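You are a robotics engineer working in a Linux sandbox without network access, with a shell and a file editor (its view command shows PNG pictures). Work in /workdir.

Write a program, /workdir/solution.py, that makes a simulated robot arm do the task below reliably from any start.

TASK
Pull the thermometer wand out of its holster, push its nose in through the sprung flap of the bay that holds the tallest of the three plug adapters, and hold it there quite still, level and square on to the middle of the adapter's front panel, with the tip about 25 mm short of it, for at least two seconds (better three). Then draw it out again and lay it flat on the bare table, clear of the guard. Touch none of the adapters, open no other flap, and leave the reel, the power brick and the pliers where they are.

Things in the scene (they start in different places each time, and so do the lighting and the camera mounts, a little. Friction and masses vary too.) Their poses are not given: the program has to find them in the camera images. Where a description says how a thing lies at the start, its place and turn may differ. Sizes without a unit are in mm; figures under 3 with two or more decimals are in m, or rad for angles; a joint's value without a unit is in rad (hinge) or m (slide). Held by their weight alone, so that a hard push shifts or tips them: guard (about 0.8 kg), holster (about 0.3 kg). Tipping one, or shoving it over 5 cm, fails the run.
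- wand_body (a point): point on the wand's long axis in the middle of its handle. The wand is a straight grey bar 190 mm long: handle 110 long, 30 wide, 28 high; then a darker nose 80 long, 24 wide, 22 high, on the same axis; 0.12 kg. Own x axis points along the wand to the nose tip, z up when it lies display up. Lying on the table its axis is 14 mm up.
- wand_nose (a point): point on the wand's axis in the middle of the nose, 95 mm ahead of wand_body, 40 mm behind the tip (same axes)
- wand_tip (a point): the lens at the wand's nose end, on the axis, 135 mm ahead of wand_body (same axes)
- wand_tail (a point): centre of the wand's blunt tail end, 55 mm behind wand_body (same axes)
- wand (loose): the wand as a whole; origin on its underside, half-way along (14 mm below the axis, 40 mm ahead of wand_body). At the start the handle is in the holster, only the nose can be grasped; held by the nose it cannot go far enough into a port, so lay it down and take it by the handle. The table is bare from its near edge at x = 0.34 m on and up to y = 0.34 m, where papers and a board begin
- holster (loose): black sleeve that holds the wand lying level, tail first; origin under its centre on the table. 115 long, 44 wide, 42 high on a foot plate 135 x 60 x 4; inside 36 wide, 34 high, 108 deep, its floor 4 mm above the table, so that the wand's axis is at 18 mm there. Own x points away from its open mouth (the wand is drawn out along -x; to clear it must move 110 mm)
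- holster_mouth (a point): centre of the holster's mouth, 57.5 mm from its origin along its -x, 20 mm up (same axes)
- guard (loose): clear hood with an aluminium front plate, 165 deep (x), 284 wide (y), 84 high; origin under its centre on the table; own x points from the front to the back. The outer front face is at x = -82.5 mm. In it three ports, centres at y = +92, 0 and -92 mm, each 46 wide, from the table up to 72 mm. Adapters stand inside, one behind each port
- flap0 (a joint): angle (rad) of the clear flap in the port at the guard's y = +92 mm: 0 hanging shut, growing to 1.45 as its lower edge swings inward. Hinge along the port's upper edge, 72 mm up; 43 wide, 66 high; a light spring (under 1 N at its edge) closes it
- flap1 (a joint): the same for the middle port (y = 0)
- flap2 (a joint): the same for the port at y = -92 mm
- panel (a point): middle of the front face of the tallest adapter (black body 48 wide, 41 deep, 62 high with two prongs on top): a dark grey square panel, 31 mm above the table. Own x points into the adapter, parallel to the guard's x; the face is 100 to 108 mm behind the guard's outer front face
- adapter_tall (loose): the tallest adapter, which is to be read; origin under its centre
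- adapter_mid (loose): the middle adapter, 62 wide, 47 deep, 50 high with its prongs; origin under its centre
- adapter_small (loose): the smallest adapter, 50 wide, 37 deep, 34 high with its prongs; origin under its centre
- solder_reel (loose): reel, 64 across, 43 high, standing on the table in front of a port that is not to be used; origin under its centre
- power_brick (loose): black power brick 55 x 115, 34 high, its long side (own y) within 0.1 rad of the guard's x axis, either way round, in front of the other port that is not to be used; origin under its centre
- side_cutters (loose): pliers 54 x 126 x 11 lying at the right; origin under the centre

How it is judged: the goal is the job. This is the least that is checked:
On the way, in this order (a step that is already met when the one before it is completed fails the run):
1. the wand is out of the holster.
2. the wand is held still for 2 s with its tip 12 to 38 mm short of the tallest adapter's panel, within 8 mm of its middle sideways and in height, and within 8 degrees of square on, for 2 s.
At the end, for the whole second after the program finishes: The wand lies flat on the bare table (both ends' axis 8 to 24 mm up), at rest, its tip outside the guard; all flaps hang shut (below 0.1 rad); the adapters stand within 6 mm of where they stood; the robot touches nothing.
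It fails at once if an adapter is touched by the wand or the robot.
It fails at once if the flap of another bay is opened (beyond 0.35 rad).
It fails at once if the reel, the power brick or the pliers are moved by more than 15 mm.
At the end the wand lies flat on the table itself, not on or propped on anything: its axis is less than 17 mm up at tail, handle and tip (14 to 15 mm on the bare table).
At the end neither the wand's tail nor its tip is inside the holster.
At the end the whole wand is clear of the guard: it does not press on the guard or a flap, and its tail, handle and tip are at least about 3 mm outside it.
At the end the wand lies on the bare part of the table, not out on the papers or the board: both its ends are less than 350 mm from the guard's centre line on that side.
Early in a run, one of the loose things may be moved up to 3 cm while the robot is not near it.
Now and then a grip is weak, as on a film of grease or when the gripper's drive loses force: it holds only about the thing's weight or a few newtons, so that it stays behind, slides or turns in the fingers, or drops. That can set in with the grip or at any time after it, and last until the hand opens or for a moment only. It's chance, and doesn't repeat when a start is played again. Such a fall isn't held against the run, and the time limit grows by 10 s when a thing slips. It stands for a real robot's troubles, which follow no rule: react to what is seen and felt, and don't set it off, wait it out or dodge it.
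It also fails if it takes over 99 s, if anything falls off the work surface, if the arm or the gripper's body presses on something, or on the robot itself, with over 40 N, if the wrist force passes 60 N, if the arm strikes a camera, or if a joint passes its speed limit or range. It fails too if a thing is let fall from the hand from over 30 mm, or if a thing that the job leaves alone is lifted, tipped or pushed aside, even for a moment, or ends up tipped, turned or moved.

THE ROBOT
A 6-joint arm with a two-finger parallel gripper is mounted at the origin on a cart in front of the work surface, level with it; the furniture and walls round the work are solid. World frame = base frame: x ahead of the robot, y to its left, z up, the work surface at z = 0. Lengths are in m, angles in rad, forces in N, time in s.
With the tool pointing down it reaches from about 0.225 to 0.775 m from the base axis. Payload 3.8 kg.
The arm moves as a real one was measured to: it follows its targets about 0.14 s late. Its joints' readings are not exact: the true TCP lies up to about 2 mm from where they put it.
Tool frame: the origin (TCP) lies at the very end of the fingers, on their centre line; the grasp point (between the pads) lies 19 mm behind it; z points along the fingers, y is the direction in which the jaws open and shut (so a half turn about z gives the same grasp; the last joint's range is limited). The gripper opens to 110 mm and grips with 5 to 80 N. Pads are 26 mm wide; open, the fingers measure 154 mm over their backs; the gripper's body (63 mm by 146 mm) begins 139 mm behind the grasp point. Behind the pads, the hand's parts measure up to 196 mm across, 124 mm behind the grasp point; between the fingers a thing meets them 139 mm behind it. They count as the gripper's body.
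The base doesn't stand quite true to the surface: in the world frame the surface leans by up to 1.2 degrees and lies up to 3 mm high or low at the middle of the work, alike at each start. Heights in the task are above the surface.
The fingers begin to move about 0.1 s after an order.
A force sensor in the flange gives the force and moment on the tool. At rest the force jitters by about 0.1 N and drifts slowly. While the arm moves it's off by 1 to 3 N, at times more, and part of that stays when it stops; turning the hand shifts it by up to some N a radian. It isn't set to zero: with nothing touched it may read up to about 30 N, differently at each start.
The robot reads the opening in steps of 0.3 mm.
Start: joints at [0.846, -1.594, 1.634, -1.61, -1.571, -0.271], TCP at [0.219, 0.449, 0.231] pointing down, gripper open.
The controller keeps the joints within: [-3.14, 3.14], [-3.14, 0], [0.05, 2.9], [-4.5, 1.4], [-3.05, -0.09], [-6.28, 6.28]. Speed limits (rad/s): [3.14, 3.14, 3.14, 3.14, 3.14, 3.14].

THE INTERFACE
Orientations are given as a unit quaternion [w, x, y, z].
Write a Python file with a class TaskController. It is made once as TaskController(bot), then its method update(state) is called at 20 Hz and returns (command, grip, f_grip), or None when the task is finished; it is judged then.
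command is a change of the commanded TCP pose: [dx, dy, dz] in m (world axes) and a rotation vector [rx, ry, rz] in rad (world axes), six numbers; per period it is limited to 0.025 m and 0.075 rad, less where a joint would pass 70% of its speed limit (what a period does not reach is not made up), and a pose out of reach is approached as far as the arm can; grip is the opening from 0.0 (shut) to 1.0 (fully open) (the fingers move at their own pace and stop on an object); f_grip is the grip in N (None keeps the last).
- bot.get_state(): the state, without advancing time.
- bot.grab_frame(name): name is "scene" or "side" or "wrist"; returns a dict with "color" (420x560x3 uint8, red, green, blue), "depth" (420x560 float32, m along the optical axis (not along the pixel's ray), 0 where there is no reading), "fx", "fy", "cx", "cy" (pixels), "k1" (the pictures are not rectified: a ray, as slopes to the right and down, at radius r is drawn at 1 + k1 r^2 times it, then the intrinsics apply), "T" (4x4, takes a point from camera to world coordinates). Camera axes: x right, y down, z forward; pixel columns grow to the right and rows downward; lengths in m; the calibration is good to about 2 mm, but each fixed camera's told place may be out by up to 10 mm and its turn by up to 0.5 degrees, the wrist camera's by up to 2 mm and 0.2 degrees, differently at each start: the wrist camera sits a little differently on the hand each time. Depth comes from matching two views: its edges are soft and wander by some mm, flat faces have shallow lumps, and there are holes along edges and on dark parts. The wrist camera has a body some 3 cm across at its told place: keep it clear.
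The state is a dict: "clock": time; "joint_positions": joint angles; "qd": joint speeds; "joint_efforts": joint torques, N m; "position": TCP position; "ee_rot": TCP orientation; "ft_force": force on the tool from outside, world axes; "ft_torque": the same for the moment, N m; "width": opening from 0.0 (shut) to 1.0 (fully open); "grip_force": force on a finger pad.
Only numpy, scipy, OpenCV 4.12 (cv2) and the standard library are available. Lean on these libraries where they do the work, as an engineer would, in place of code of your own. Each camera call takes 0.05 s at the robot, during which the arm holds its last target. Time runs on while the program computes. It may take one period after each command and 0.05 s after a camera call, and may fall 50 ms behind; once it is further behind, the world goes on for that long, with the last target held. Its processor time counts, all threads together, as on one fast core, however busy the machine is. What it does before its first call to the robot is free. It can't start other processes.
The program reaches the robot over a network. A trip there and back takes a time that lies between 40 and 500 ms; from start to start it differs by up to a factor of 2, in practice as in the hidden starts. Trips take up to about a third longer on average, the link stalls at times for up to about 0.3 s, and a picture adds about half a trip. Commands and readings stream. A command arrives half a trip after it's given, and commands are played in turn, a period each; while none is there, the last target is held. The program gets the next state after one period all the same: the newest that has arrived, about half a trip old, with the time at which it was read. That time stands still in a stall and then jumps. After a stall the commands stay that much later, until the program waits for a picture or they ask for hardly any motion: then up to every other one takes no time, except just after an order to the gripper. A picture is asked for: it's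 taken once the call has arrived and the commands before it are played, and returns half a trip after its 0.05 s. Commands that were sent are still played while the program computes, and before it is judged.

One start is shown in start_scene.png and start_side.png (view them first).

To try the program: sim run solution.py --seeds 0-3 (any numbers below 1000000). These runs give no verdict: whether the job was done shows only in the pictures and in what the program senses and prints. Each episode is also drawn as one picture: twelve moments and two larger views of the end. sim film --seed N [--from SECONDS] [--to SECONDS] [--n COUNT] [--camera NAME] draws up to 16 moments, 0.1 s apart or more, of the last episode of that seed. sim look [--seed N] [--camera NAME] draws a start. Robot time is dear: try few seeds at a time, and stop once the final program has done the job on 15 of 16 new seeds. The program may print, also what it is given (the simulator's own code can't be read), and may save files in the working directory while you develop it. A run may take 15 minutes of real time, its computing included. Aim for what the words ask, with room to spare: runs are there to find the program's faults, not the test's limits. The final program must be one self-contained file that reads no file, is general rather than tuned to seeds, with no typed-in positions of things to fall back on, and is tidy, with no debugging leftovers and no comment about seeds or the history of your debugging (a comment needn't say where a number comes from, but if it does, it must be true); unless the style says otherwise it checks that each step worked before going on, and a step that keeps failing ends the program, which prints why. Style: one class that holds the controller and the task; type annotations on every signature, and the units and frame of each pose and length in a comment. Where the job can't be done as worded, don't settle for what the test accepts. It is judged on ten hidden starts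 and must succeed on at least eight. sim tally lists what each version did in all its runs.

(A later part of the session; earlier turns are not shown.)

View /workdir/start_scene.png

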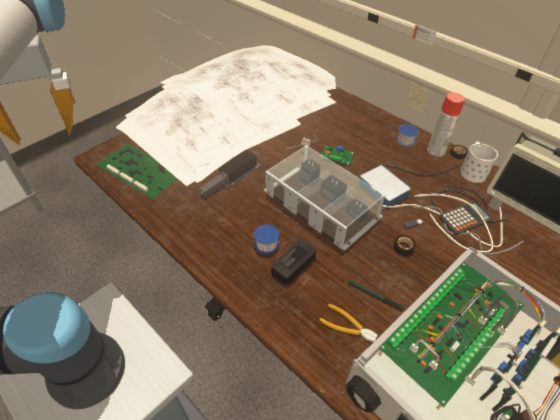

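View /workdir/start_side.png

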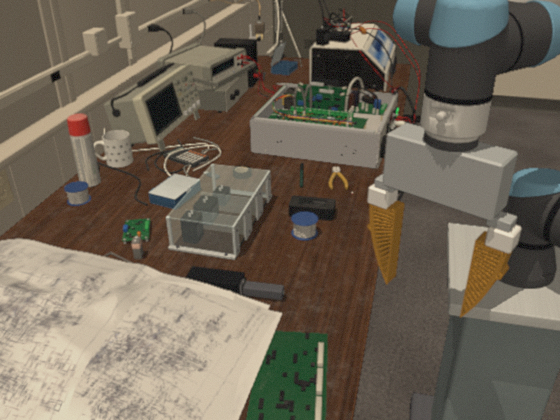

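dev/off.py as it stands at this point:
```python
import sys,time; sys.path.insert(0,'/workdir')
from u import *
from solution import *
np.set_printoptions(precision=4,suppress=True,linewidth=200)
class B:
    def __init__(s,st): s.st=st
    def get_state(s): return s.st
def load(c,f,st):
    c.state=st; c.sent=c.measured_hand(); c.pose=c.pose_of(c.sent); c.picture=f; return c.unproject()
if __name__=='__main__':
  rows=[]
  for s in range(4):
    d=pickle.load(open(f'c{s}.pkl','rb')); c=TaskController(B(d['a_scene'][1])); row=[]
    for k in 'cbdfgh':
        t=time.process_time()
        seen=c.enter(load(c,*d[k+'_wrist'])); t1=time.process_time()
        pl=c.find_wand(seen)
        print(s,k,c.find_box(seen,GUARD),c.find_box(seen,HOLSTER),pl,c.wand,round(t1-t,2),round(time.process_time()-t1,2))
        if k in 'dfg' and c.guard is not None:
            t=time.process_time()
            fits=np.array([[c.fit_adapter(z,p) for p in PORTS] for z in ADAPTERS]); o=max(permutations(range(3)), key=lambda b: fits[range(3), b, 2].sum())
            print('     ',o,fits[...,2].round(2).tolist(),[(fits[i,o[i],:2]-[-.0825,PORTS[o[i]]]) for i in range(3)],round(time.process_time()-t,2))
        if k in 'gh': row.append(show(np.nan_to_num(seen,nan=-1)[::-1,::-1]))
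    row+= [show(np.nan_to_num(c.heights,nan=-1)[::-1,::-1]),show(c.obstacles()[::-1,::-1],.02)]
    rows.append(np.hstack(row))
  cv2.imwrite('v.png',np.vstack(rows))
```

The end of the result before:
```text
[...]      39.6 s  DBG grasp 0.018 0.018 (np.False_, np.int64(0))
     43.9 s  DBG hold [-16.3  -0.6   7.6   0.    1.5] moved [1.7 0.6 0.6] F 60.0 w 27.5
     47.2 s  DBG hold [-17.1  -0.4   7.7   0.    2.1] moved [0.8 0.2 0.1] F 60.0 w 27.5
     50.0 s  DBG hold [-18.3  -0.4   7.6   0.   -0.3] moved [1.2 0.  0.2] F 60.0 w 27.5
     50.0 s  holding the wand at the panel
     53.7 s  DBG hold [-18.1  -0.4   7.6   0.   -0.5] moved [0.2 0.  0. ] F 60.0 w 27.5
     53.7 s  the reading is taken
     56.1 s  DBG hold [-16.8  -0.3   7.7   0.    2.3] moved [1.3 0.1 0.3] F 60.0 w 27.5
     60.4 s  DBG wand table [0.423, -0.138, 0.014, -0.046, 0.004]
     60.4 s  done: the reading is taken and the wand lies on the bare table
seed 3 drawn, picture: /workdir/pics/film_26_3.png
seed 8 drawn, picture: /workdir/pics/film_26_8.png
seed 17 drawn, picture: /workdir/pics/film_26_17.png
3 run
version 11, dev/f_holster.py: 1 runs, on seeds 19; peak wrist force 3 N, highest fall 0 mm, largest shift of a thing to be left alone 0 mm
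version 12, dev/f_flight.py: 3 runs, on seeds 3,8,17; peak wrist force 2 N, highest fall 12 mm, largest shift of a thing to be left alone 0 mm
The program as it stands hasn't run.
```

```bash
cd /workdir/dev; python3 - <<'E'
from off import *
ims=[]
for id,t in (('233',55.9),('3436',54.0),('9278',53.7),('3196',47.6)):
  log,pics=pickle.load(open(f'log_{id}.pkl','rb')); c=TaskController(B(pics[0][1]))
  f,st,pose,held=min(pics,key=lambda p:abs(p[1]['clock']-t)); load(c,f,st)
  W=np.linalg.inv(c.table)@c.sent@c.frame(held); print(id,'tip',c.apply(W,np.array([.135,0,0])),c.pose_of(W)[3:])
  im=f['color'][0:200,180:340,::-1]; im=cv2.resize(cv2.normalize(im,None,0,330,cv2.NORM_MINMAX),None,fx=3,fy=3,interpolation=cv2.INTER_CUBIC)
  px=lambda P:((c.project(c.apply(W,np.array(P)))-[180,0]+.5)*3).astype('i4')
  # where the adapter's foot and top front edge must show if it is 25 mm ahead and centred
  for P in ([[.16,.024,-.031],[.16,-.024,-.031]],[[.16,.024,.031],[.16,-.024,.031]]):
    for q in px(P): cv2.circle(im,tuple(map(int,q)),3,(0,0,255),-1)
  for q in px([[.135,.012,.011],[.135,-.012,.011]]): cv2.circle(im,tuple(map(int,q)),3,(0,255,0),-1)
  ims.append(im)
cv2.imwrite('v.png',np.hstack(ims))
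E
cd ..; sim film --seed 17 --from 47.5 --to 60 --n 9 --camera side
```

View /workdir/dev/v.png

```bash
cd /workdir; cat -n solution.py
```

```text
233 tip [0.633  0.0154 0.0302] [0.0669 0.0046]
3436 tip [ 0.6299 -0.138   0.0308] [ 0.0194 -0.0023]
9278 tip [ 0.6606 -0.148   0.0309] [-0.0417 -0.0019]
3196 tip [0.7048 0.0178 0.0309] [-0.1208 -0.001 ]
picture: /workdir/pics/part_1_17.png
```

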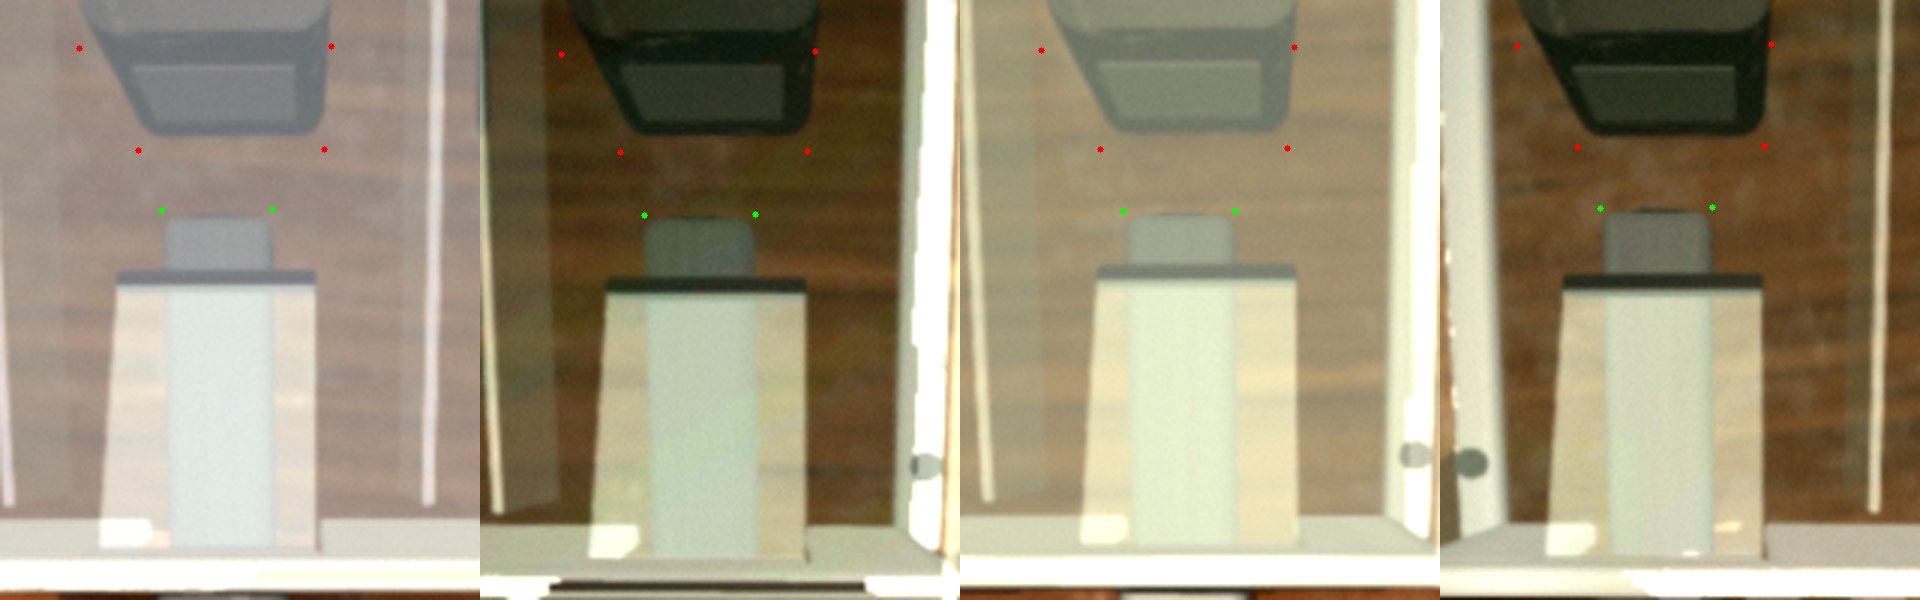

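```text
     1	"""Read the tallest plug adapter with the thermometer wand, then lay the wand down.
     2	
     3	The program loops: find the wand with the wrist camera, and do what its place calls for (draw it
     4	out of the holster, take the reading, pull it out of a port, lay it down). A step that goes wrong
     5	sets the wand down and lets go, and the loop takes it up again from what is seen.
     6	
     7	Lengths are in m, angles in rad, forces in N and times in s. The frames:
     8	  world  the robot's base frame.
     9	  table  the world frame tipped and raised so that the work surface is z = 0.
    10	  hand   origin at the TCP, x towards the wrist camera's side, z up along the fingers.
    11	  wand   origin at wand_body, x towards the tip, z up.
    12	A "pose" is [x, y, z, yaw, pitch] in the table frame; positive pitch dips the x axis.
    13	A "box" is [x, y, yaw] in the table frame: the middle of a rectangle and the way its length runs.
    14	"""
    15	from collections.abc import Generator
    16	from itertools import permutations, product
    17	from typing import Any
    18	
    19	import cv2
    20	import numpy as np
    21	from scipy import ndimage
    22	from scipy.optimize import least_squares, minimize
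    23	from scipy.spatial.transform import Rotation
    24	
    25	Array = np.ndarray
    26	Command = tuple[Array, float, float]
    27	Steps = Generator[Command, None, Any]
    28	
    29	# The wand (m; places along it are x in the wand frame).
    30	TAIL, SHOULDER, TIP = -0.055, 0.055, 0.135
    31	HANDLE_WIDTH, NOSE_WIDTH = 0.030, 0.024
    32	HANDLE_TOP, NOSE_TOP = 0.014, 0.011         # above the axis
    33	LYING_Z, HOLSTERED_Z = 0.014, 0.018         # the axis above the table
    34	HANDLE_GRASPS = (0.018, 0.006, -0.006, -0.018, -0.030, -0.040)  # best first: nearest the balance
    35	NOSE_GRASP = 0.080
    36	
    37	# The other things (m; sizes are x, y, z in each thing's own frame).
    38	HOLSTER = (0.115, 0.044, 0.042)
    39	GUARD = (0.165, 0.284, 0.084)
    40	ADAPTERS = ((0.041, 0.048, 0.062), (0.047, 0.062, 0.050), (0.037, 0.050, 0.034))   # tallest first
    41	PORTS = (0.092, 0.0, -0.092)                # y in the guard's frame
    42	PANEL_DEPTH, PANEL_Z = 0.104, 0.031         # behind the guard's front face; above the table
    43	BARE_X, BARE_Y = 0.34, 0.29                 # table frame: bare beyond this x, within this of y = 0
    44	
    45	# The job (m, s).
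    46	READ_GAP, HOLD_TIME = 0.025, 3.5            # tip to panel, and for how long
    47	STANDOFF = 0.025                            # tip to the guard's front face before going in
    48	PORT_PLAY = 0.006                           # furthest the nose goes off the middle of the port
    49	MAX_STEPS = 9                               # three do the job if nothing goes wrong
    50	
    51	# The robot (m, rad, N, s).
    52	PERIOD = 0.05
    53	OPEN = 0.110                                # the full opening
    54	AJAR = (0.018, 0.010)                       # opening beyond the wand's width: usual, in tight places
    55	FINGER_BACK = ((0.0, 0.008, 0.024), (0.0, 0.0, 0.032))  # a finger's back: out from its pad, up from the TCP
    56	GRIP_FORCE, LIGHT_GRIP = 60.0, 12.0         # for carrying; for setting down, so that it can yield
    57	BUMP_FORCE = 12.0
    58	TCP_BELOW_AXIS = 0.008                      # how deep the wand sits in the fingers
    59	FAST, CARRY, STEADY, SLOW, CREEP = 0.30, 0.18, 0.09, 0.06, 0.04     # m/s
    60	TURN = 1.3                                  # rad/s
    61	YAW_RANGE = 5.0                             # hand yaw within which the last joint is in range
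    62	LOOK_Z = 0.125                              # TCP above the table: clears all that is near
    63	# Viewpoints that cover the work area (TCP, table frame): far left, far right, near right, near left.
    64	SURVEY = ((0.52, 0.21, 0.24), (0.55, -0.05, 0.26), (0.38, -0.05, 0.24), (0.38, 0.21, 0.24))
    65	HAND_TO_TOOL = np.diag([-1.0, 1.0, -1.0, 1.0])
    66	
    67	# Height maps (m, table frame): rows run along x, columns along y.
    68	CELL = 0.002
    69	MAP_ORIGIN = np.array([0.18, -0.40])
    70	MAP_SHAPE = (340, 400)
    71	
    72	
    73	class TaskController:
    74	    """Controller and task. Methods that take time are generators of one command a period."""
    75	
    76	    def __init__(self, bot: Any) -> None:
    77	        self.bot = bot
    78	        self.state: dict[str, Any] = bot.get_state()
    79	        self.table = np.eye(4)                          # table frame to world
    80	        self.sent = self.measured_hand()                # commanded hand frame to world
    81	        self.pose = self.pose_of(self.sent)             # commanded hand pose
    82	        self.opening = OPEN                             # commanded, m
    83	        self.grip = GRIP_FORCE                          # commanded, N
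    84	        self.heights = np.full(MAP_SHAPE, np.nan, np.float32)   # m above the table, NaN if unseen
    85	        self.paper = np.zeros(MAP_SHAPE, bool)          # cells where white paper is seen
    86	        self.picture: dict[str, Any] = {}               # the last wrist picture
    87	        self.rays: Array | None = None                  # per pixel, camera frame, z = 1
    88	        self.holster: Array | None = None               # box
    89	        self.guard: Array | None = None                 # box
    90	        self.wand: Array | None = None                  # pose at which it was last known to be
    91	        self.held: Array | None = None                  # its pose in the hand frame while it is held
    92	        self.reading_done = False
    93	        self.steps = self.run()
    94	
    95	    def update(self, state: dict[str, Any]) -> Command | None:
    96	        self.state = state
    97	        return next(self.steps, None)
    98	
    99	    def report(self, text: str) -> None:
   100	        print(f"{self.state['clock']:5.1f} s  {text}")
   101	
   102	    # ------------------------------------------------------------------ the task
   103	
   104	    def run(self) -> Steps:
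   105	        """Do the next step that is due until the job is done or has failed too often."""
   106	        for _ in range(MAX_STEPS):
   107	            try:
   108	                if (yield from self.next_step()):
   109	                    self.report("done: the reading is taken and the wand lies on the bare table")
   110	                    return
   111	            except RuntimeError as error:
   112	                self.report(f"step failed: {error}")
   113	                yield from self.put_down()
   114	        self.report(f"giving up: the job is not done after {MAX_STEPS} steps")
   115	
   116	    def next_step(self) -> Steps:
   117	        """Find the wand and do what its place calls for. Returns whether the job is done."""
   118	        place = yield from self.locate_wand()
   119	        if place == "holster":
   120	            yield from self.draw_from_holster()
   121	        elif place == "port":
   122	            yield from self.draw_from_port()
   123	        elif not self.reading_done:
   124	            yield from self.take_reading()
   125	        elif self.lies_well():
   126	            return True
   127	        else:
   128	            yield from self.grasp_handle()
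   129	            yield from self.lay_down()
   130	        return False
   131	
   132	    def draw_from_holster(self) -> Steps:
   133	        """Pull the wand out by its nose and lay it where its handle can be grasped."""
   134	        inside = self.in_box(self.holster, self.along(self.wand, TAIL)[:2])[0] + HOLSTER[0] / 2
   135	        yield from self.grasp(NOSE_GRASP, NOSE_WIDTH, AJAR[0])
   136	        yield from self.draw(HOLSTERED_Z + 0.002, inside + 0.020)
   137	        self.report("the wand is out of the holster")
   138	        yield from self.lay_down()
   139	
   140	    def draw_from_port(self) -> Steps:
   141	        """Pull out a wand that was left lying with its nose in a port."""
   142	        inside = self.in_box(self.guard, self.along(self.wand, TIP)[:2])[0] + GUARD[0] / 2
   143	        yield from self.grasp_handle(reach=inside + STANDOFF)
   144	        yield from self.draw(LYING_Z + 0.004, -inside - STANDOFF)
   145	        yield from self.lay_down()
   146	
   147	    def take_reading(self) -> Steps:
   148	        """Hold the wand in front of the tallest adapter's panel, draw it out and lay it down."""
   149	        target, stroke = yield from self.locate_panel()
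   150	        if (yield from self.locate_wand()) != "table":
   151	            return
   152	        yield from self.grasp_handle(reach=stroke)
   153	        outside = np.r_[self.along(target, -stroke), target[3:]]
   154	        yield from self.carry(outside)
   155	        yield from self.check_hold()
   156	        self.check_grip()
   157	        way_in, way_out = self.hand_for(target), self.hand_for(outside)
   158	        yield from self.move([way_out], SLOW)
   159	        try:
   160	            yield from self.move([way_in], SLOW)
   161	            yield from self.check_hold(tip_hidden=True)
   162	            self.report("holding the wand at the panel")
   163	            yield from self.wait(HOLD_TIME)
   164	            yield from self.check_hold(tip_hidden=True)
   165	        except RuntimeError:
   166	            if self.has_wand():
   167	                yield from self.move([way_out], SLOW, watch=False)
   168	            raise
   169	        self.reading_done = True
   170	        self.report("the reading is taken")
   171	        yield from self.move([way_out], SLOW)
   172	        yield from self.check_hold()
   173	        yield from self.lay_down()
   174	
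   175	    # ------------------------------------------------------------------ handling the wand
   176	
   177	    def grasp(self, at: float, width: float, ajar: float) -> Steps:
   178	        """Grasp the wand from above at x = `at` (m, wand frame), where it is `width` wide, coming
   179	        down with the fingers `ajar` wider than that (m)."""
   180	        held = np.array([-at, 0.0, TCP_BELOW_AXIS, 0.0, 0.0])
   181	        goal = np.r_[self.apply(self.frame(self.wand), -held[:3]), self.nearest_yaw(self.wand[3]), self.wand[4]]
   182	        self.opening = width + ajar
   183	        yield from self.move([goal + [0.0, 0.0, 0.060, 0.0, 0.0]], CARRY)
   184	        yield from self.settle()
   185	        unloaded = self.force()
   186	        yield from self.move([goal], SLOW)
   187	        yield from self.settle()
   188	        if self.force()[2] - unloaded[2] > BUMP_FORCE / 2:      # a finger rests on something
   189	            self.report(f"DBG finger rests {self.force()-unloaded}")
   190	            held[2] -= 0.003
   191	            yield from self.move([goal + [0.0, 0.0, 0.003, 0.0, 0.0]], SLOW)
   192	        self.opening, self.grip = 0.0, GRIP_FORCE
   193	        for _ in range(round(1.0 / PERIOD)):
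   194	            yield self.command()
   195	            if self.state["grip_force"] > 0.8 * GRIP_FORCE:
   196	                break
   197	        yield from self.wait(0.15)
   198	        gap = self.state["width"] * OPEN
   199	        if not width - 0.007 < gap < width + 0.004:
   200	            raise RuntimeError(f"the fingers closed to {gap * 1000:.0f} mm, not on the wand")
   201	        self.held = held
   202	        self.heights = self.without_wand()
   203	
   204	    def grasp_handle(self, reach: float = 0.0) -> Steps:
   205	        """Grasp the handle at least `reach` (m) behind the tip, as near the wand's balance as
   206	        there is room for the fingers."""
   207	        heights = np.nan_to_num(self.without_wand())
   208	
   209	        def drawbacks(choice: tuple[float, float]) -> tuple[bool, int]:
   210	            at, ajar = choice
   211	            x, out, side = np.meshgrid(np.linspace(-0.016, 0.016, 9), np.arange(0.0, 0.025, CELL), (-1, 1))
   212	            back = np.stack([at + x, side * ((HANDLE_WIDTH + ajar) / 2 + out),
   213	                             np.interp(out, *FINGER_BACK) - TCP_BELOW_AXIS], axis=-1)
   214	            back = self.apply(self.frame(self.wand), back)
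   215	            return TIP - at < reach, np.sum(self.lookup(heights, back) > back[..., 2])
   216	
   217	        at, ajar = min(product(HANDLE_GRASPS, AJAR), key=drawbacks)
   218	        self.report(f"DBG grasp {at} {ajar} {drawbacks((at,ajar))}")
   219	        yield from self.grasp(at, HANDLE_WIDTH, ajar)
   220	
   221	    def draw(self, height: float, distance: float) -> Steps:
   222	        """Level the wand just grasped with its axis `height` up, and move it `distance` along
   223	        that axis (m)."""
   224	        level = np.r_[self.wand[:2], height, self.wand[3], 0.0]
   225	        yield from self.move([self.hand_for(level)], SLOW)
   226	        yield from self.move([self.hand_for(np.r_[self.along(level, distance), level[3:]])], STEADY)
   227	        yield from self.check_hold()
   228	
   229	    def has_wand(self) -> bool:
   230	        return self.held is not None and self.state["width"] * OPEN > NOSE_WIDTH - 0.008
   231	
   232	    def check_grip(self) -> None:
   233	        if self.state["grip_force"] < 0.6 * GRIP_FORCE:
   234	            raise RuntimeError(f"the grip has weakened to {self.state['grip_force']:.0f} N")
   235	
   236	    def check_hold(self, tip_hidden: bool = False) -> Steps:
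   237	        """Measure how the wand sits in the hand and see that it has not slipped. The hood hides
   238	        the nose from the depth camera, so in a port the handle alone is used."""
   239	        points = yield from self.photograph()
   240	        points = self.apply(np.linalg.inv(self.sent) @ self.table, points[~np.isnan(points[..., 0])])
   241	        x, y, z = points[np.abs(points[:, 1]) < 0.020].T
   242	        z = z - np.where(x - self.held[0] > SHOULDER, NOSE_TOP, HANDLE_TOP)     # axis under each point
   243	        middle = np.abs(y) < 0.006
   244	        line = np.array([0.0, self.held[2]])
   245	        for extent, band in ((0.030, 0.012), (0.060, 0.004), (0.200, 0.003)):   # grow out from the TCP
   246	            top = middle & (np.abs(x) < extent) & (np.abs(z - np.polyval(line, x)) < band)
   247	            if top.sum() < 100:
   248	                raise RuntimeError("the wand is not to be seen in the fingers")
   249	            line = np.polyfit(x[top], z[top], 1)
   250	        way = -1.0 if tip_hidden else 1.0
   251	        run = np.r_[np.sort(way * x[top & (way * x > -0.030)]), np.inf]
   252	        end = way * run[max(np.argmax(np.diff(run) > 0.012) - 5, 0)]
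   253	        body = end + way * 0.002 - (TAIL if tip_hidden else TIP)    # soft edges read short
   254	        nose = (x > end - 0.030) & (x < end) & (np.abs(z - np.polyval(line, x)) < 0.005)
   255	        side = np.mean(y[nose]) if nose.any() and not tip_hidden else self.held[1]
   256	        before = self.held
< truncated lines 257-553 >
...s x and y of the middle of its
   554	        front face (m, guard frame) and the mean contrast across the outline."""
   555	        colour = np.log(self.picture["color"].astype(np.float32) + 8.0)
   556	        shade = cv2.GaussianBlur(2.0 * colour[..., 0] - colour[..., 2], (0, 0), 0.8)
   557	        face = np.array([PANEL_DEPTH - GUARD[0] / 2, port])
   558	        corners = np.array(list(product((0.0, size[0]), (-size[1] / 2, size[1] / 2), (0.0, size[2]))))
   559	        corners[:, :2] = self.from_box(self.guard, *(corners[:, :2] + face).T)
   560	        hull = corners[cv2.convexHull(self.project(corners), returnPoints=False)[:, 0]]
   561	        following = np.roll(hull, -1, axis=0)
   562	        side = self.project(following) - self.project(hull)
   563	        length = np.linalg.norm(side, axis=1)
   564	        outward = 2.0 * side[:, ::-1] * [1, -1] / length[:, None]               # pixels
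   565	        shifts = np.array(list(product(np.linspace(-0.030, 0.030, 41), np.linspace(-0.018, 0.018, 25))))
   566	        moves = np.c_[self.from_box(self.guard, *shifts.T) - self.guard[:2], np.zeros(len(shifts))]
   567	        pixels = self.project(np.linspace(hull, following, 10)[1:-1] + moves[:, None, None])
   568	        outer, inner = (ndimage.map_coordinates(shade, np.moveaxis(p, -1, 0)[::-1], order=1)
   569	                        for p in (pixels + outward, pixels - outward))
   570	        step = np.tanh((outer - inner) / 0.25)
   571	        contrast = np.average(step.mean(axis=1), axis=1, weights=length)
   572	        weights = np.maximum(contrast - 0.95 * contrast.max(), 0.0) + 1e-12
   573	        x, y = face + np.average(shifts, axis=0, weights=weights)
   574	        return x, y, contrast.max()
   575	
   576	    # ------------------------------------------------------------------ pictures and height maps
   577	
   578	    def photograph(self) -> Steps:
   579	        """Take a wrist picture at rest and refit the table frame to it. Returns a point for each
   580	        pixel (m, table frame), NaN where there is no depth or at a depth edge."""
   581	        yield from self.settle()
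   582	        self.picture = self.bot.grab_frame("wrist")
   583	        return self.unproject()
   584	
   585	    def unproject(self) -> Array:
   586	        picture, depth = self.picture, self.picture["depth"]
   587	        if self.rays is None:
   588	            matrix = np.array([[picture["fx"], 0, picture["cx"]], [0, picture["fy"], picture["cy"]], [0, 0, 1]])
   589	            pixels = np.indices(depth.shape, np.float32)[::-1].reshape(2, -1).T[:, None]
   590	            slopes = cv2.undistortPoints(pixels.copy(), matrix, np.array([picture["k1"], 0, 0, 0]))
   591	            self.rays = np.dstack([slopes.reshape(*depth.shape, 2), np.ones(depth.shape)])
   592	        depth = cv2.medianBlur(depth, 3)
   593	        near = cv2.erode(np.where(depth > 0, depth, np.inf).astype(np.float32), None)
   594	        depth = np.where((depth > 0) & (depth - near < 0.006), depth, np.nan)
   595	        world = self.apply(picture["T"], self.rays * depth[..., None])
   596	        self.fit_table(world[::3, ::3].reshape(-1, 3))
   597	        return self.apply(np.linalg.inv(self.table), world)
   598	
   599	    def fit_table(self, points: Array) -> None:
   600	        """Fit the table frame to those of `points` (m, world frame) that lie on the surface."""
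   601	        x, y, z = points.T
   602	        points = points[(x > BARE_X) & (np.abs(y) < BARE_Y) & (np.abs(z) < 0.020)]
   603	        if len(points) < 1000:
   604	            return
   605	        basis, z = np.c_[points[:, :2], np.ones(len(points))], points[:, 2]
   606	        plane = np.array([0.0, 0.0, np.median(z)])
   607	        for band in (0.008, 0.004, 0.002, 0.002):
   608	            close = np.abs(basis @ plane - z) < band
   609	            plane = np.linalg.lstsq(basis[close], z[close], rcond=None)[0]
   610	        self.table[:3, :3] = Rotation.from_rotvec([plane[1], -plane[0], 0.0]).as_matrix()
   611	        self.table[2, 3] = plane[2]
   612	        self.pose = np.r_[self.apply(np.linalg.inv(self.table), self.sent[:3, 3]), self.pose[3:]]
   613	
   614	    def look_from(self, pose: Array) -> Steps:
   615	        """Take a picture from a hand pose and enter it in the map. Returns its own height map."""
   616	        self.opening = OPEN
   617	        yield from self.move([np.r_[pose[:3], self.nearest_yaw(pose[3]), pose[4]]], FAST, watch=False)
   618	        points = yield from self.photograph()
   619	        return self.enter(points)
   620	
   621	    def enter(self, points: Array) -> Array:
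   622	        hand = self.apply(np.linalg.inv(self.frame(self.pose)), points)
   623	        fingers = cv2.dilate((hand[..., 2] > -0.010).astype(np.uint8), np.ones((11, 11), np.uint8))
   624	        white = self.paper_pixels(points)
   625	        cells = (points[..., :2] - MAP_ORIGIN) / CELL
   626	        use = (fingers == 0) & (points[..., 2] < LOOK_Z) & np.all((cells >= 0) & (cells < MAP_SHAPE), axis=2)
   627	        cells = tuple(cells[use].astype(int).T)
   628	        self.paper[cells] = white[use]
   629	        seen = np.full(MAP_SHAPE, -np.inf, np.float32)
   630	        np.maximum.at(seen, cells, np.maximum(points[use, 2], 0.0).astype(np.float32))
   631	        seen = np.where(np.isinf(seen), cv2.morphologyEx(seen, cv2.MORPH_CLOSE, np.ones((3, 3))), seen)
   632	        seen[seen < 0] = np.nan
   633	        self.heights = np.where(np.isnan(seen), self.heights, seen)
   634	        guard = self.find_guard(seen)
   635	        self.guard = self.guard if guard is None else guard
   636	        return seen
   637	
   638	    def paper_pixels(self, points: Array) -> Array:
   639	        """Where the last picture, with `points` (m, table frame), shows the papers: as bright as
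   640	        the white beyond the bare table and joined to it. The wand's handle is less bright."""
   641	        grey = cv2.cvtColor(self.picture["color"], cv2.COLOR_RGB2GRAY)
   642	        beyond = (points[..., 1] > BARE_Y) & (np.abs(points[..., 2]) < LOOK_Z) & (grey > 150)
   643	        if not beyond.any():
   644	            return beyond
   645	        white = (grey > 0.92 * np.median(grey[beyond])).astype(np.uint8)
   646	        _, labels = cv2.connectedComponents(cv2.morphologyEx(white, cv2.MORPH_CLOSE, np.ones((5, 5))))
   647	        return (labels > 0) & np.isin(labels, np.unique(labels[beyond]))
   648	
   649	    def obstacles(self) -> Array:
   650	        """The height map with each unseen cell as high as the nearest one that was seen."""
   651	        nearest = ndimage.distance_transform_edt(np.isnan(self.heights), return_distances=False,
   652	                                                 return_indices=True)
   653	        return cv2.medianBlur(self.heights[tuple(nearest)], 3)
   654	
   655	    def without_wand(self) -> Array:
   656	        """The height map with the wand taken off it."""
   657	        middle = np.r_[self.along(self.wand, (TAIL + TIP) / 2)[:2], self.wand[3]]
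   658	        covered = self.box_distance(middle, (TIP - TAIL, HANDLE_WIDTH), self.cell_centres()) < 0.009
   659	        top = max(self.along(self.wand, at)[2] for at in (TAIL, TIP)) + HANDLE_TOP
   660	        return np.where(covered & ~(self.heights > top + 0.005), np.float32(0.0), self.heights)
   661	
   662	    def project(self, points: Array) -> Array:
   663	        """Pixels (column, row) in the last picture of `points` (m, table frame)."""
   664	        picture = self.picture
   665	        points = self.apply(np.linalg.inv(picture["T"]) @ self.table, points)
   666	        slopes = points[..., :2] / points[..., 2:]
   667	        slopes *= 1.0 + picture["k1"] * np.sum(slopes ** 2, axis=-1, keepdims=True)
   668	        return (slopes * [picture["fx"], picture["fy"]] + [picture["cx"], picture["cy"]]).astype(np.float32)
   669	
   670	    # ------------------------------------------------------------------ motion
   671	
   672	    def command(self) -> Command:
   673	        """The command that takes the hand to self.pose."""
   674	        goal = self.table @ self.frame(self.pose)
   675	        turn = Rotation.from_matrix(goal[:3, :3] @ self.sent[:3, :3].T).as_rotvec()
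   676	        change = np.r_[goal[:3, 3] - self.sent[:3, 3], turn]
   677	        self.sent = goal
   678	        return change, self.opening / OPEN, self.grip
   679	
   680	    def move(self, poses: list[Array] | Array, speed: float, watch: bool = True) -> Steps:
   681	        """Move smoothly through hand poses at `speed` (m/s). If `watch`, stop on a bump or when
   682	        the wand is lost."""
   683	        poses = np.vstack([self.pose, *poses])
   684	        legs = np.diff(poses, axis=0)
   685	        durations = np.maximum(np.linalg.norm(legs[:, :3], axis=1) / speed,
   686	                               np.linalg.norm(legs[:, 3:], axis=1) / TURN)
   687	        times = np.r_[0.0, np.cumsum(durations + 1e-6)]
   688	        ramp = 9 if speed > STEADY else 5                                     # periods
   689	        ticks = np.arange(-(ramp // 2), np.ceil(times[-1] / PERIOD) + ramp // 2 + 1) * PERIOD
   690	        path = np.stack([np.interp(ticks, times, column) for column in poses.T], axis=1)
   691	        unloaded = self.force()
   692	        for self.pose in ndimage.uniform_filter1d(path, ramp, axis=0, mode="nearest")[1:]:
   693	            yield self.command()
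   694	            unloaded += 0.12 * (self.force() - unloaded)        # follows the sensor's drift
   695	            force = np.linalg.norm(self.force() - unloaded)
   696	            if watch and force > BUMP_FORCE:
   697	                raise RuntimeError(f"the hand met {force:.0f} N")
   698	            if watch and self.held is not None and not self.has_wand():
   699	                raise RuntimeError("the wand has left the fingers")
   700	
   701	    def wait(self, duration: float) -> Steps:
   702	        for _ in range(round(duration / PERIOD)):
   703	            yield self.command()
   704	
   705	    def settle(self) -> Steps:
   706	        """Wait until the arm rests at the commanded pose, or next to it if it leans on something."""
   707	        start = self.state["clock"]
   708	        while (waited := self.state["clock"] - start) < 2.5:
   709	            yield self.command()
   710	            error = np.abs(self.measured_hand() - self.sent)
   711	            if max(error[:3, 3].max(), 0.2 * error[:3, :3].max()) < (0.0004 if waited < 1.0 else 0.003):
   712	                return
   713	        self.sent = self.measured_hand()
   714	        pose = self.pose_of(np.linalg.inv(self.table) @ self.sent)
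   715	        self.pose = np.r_[pose[:3], self.nearest_yaw(pose[3]), pose[4]]
   716	        raise RuntimeError("the arm did not get where it was sent")
   717	
   718	    def force(self) -> Array:
   719	        """The force reading (N, world axes); only its quick changes mean anything."""
   720	        return np.array(self.state["ft_force"])
   721	
   722	    def measured_hand(self) -> Array:
   723	        """The hand frame to the world (4x4, m), as the robot reads it."""
   724	        tool = np.eye(4)
   725	        tool[:3, :3] = Rotation.from_quat(np.roll(self.state["ee_rot"], -1)).as_matrix()
   726	        tool[:3, 3] = self.state["position"]
   727	        return tool @ HAND_TO_TOOL
   728	
   729	    def nearest_yaw(self, yaw: float) -> float:
   730	        """`yaw` give or take whole turns: within the wrist's range and nearest the hand's."""
   731	        turns = yaw + 2 * np.pi * np.arange(-2, 3)
   732	        return min(turns[np.abs(turns) < YAW_RANGE], key=lambda turn: abs(turn - self.pose[3]))
   733	
   734	    # ------------------------------------------------------------------ geometry
   735	
   736	    @staticmethod
   737	    def frame(pose: Array) -> Array:
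   738	        """The 4x4 transform from the frame at `pose` to the table frame."""
   739	        matrix = np.eye(4)
   740	        matrix[:3, :3] = Rotation.from_euler("ZY", pose[3:]).as_matrix()
   741	        matrix[:3, 3] = pose[:3]
   742	        return matrix
   743	
   744	    @staticmethod
   745	    def pose_of(matrix: Array) -> Array:
   746	        return np.r_[matrix[:3, 3], Rotation.from_matrix(matrix[:3, :3]).as_euler("ZYX")[:2]]
   747	
   748	    @staticmethod
   749	    def apply(matrix: Array, points: Array) -> Array:
   750	        return points @ matrix[:3, :3].T + matrix[:3, 3]
   751	
   752	    def along(self, pose: Array, distance: float) -> Array:
   753	        """The point (m, table frame) `distance` along the x axis of `pose`."""
   754	        return self.apply(self.frame(pose), np.array([distance, 0.0, 0.0]))
   755	
   756	    @staticmethod
   757	    def principal_axis(points: Array) -> tuple[Array, Array]:
   758	        """The centroid (m) of points in a plane and the unit vector along which they spread most."""
   759	        return points.mean(axis=0), np.linalg.eigh(np.cov(points.T))[1][:, 1]
   760	
   761	    @staticmethod
   762	    def from_box(box: Array, x: float | Array, y: float | Array) -> Array:
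   763	        """x, y (m) in the table frame of points given in the frame of `box`."""
   764	        cos, sin = np.cos(box[2]), np.sin(box[2])
   765	        return box[:2] + np.stack([cos * x - sin * y, sin * x + cos * y], axis=-1)
   766	
   767	    @staticmethod
   768	    def in_box(box: Array, points: Array) -> Array:
   769	        """x, y (m) in the frame of `box` of points given in the table frame."""
   770	        cos, sin = np.cos(box[2]), np.sin(box[2])
   771	        return (points - box[:2]) @ np.array([[cos, -sin], [sin, cos]])
   772	
   773	    def box_distance(self, box: Array, size: tuple[float, ...], points: Array) -> Array:
   774	        """How far (m) points (x, y; table frame) lie outside a box; negative inside."""
   775	        offsets = np.abs(self.in_box(box, points))
   776	        return np.maximum(offsets[..., 0] - size[0] / 2, offsets[..., 1] - size[1] / 2)
   777	
   778	    @staticmethod
   779	    def cell_centres() -> Array:
   780	        """x, y (m, table frame) of each cell of a height map."""
   781	        return MAP_ORIGIN + (np.moveaxis(np.indices(MAP_SHAPE), 0, -1) + 0.5) * CELL
   782	
   783	    @staticmethod
   784	    def lookup(grid: Array, points: Array) -> Array:
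   785	        """A map's values at `points` (m, table frame)."""
   786	        cells = np.clip((points[..., :2] - MAP_ORIGIN) // CELL, 0, np.array(MAP_SHAPE) - 1).astype(int)
   787	        return grid[cells[..., 0], cells[..., 1]]
   788	
   789	    @staticmethod
   790	    def disc(diameter: float) -> Array:
   791	        """A round structuring element `diameter` (m) across on a height map."""
   792	        size = round(diameter / CELL) | 1
   793	        return cv2.getStructuringElement(cv2.MORPH_ELLIPSE, (size, size))
```

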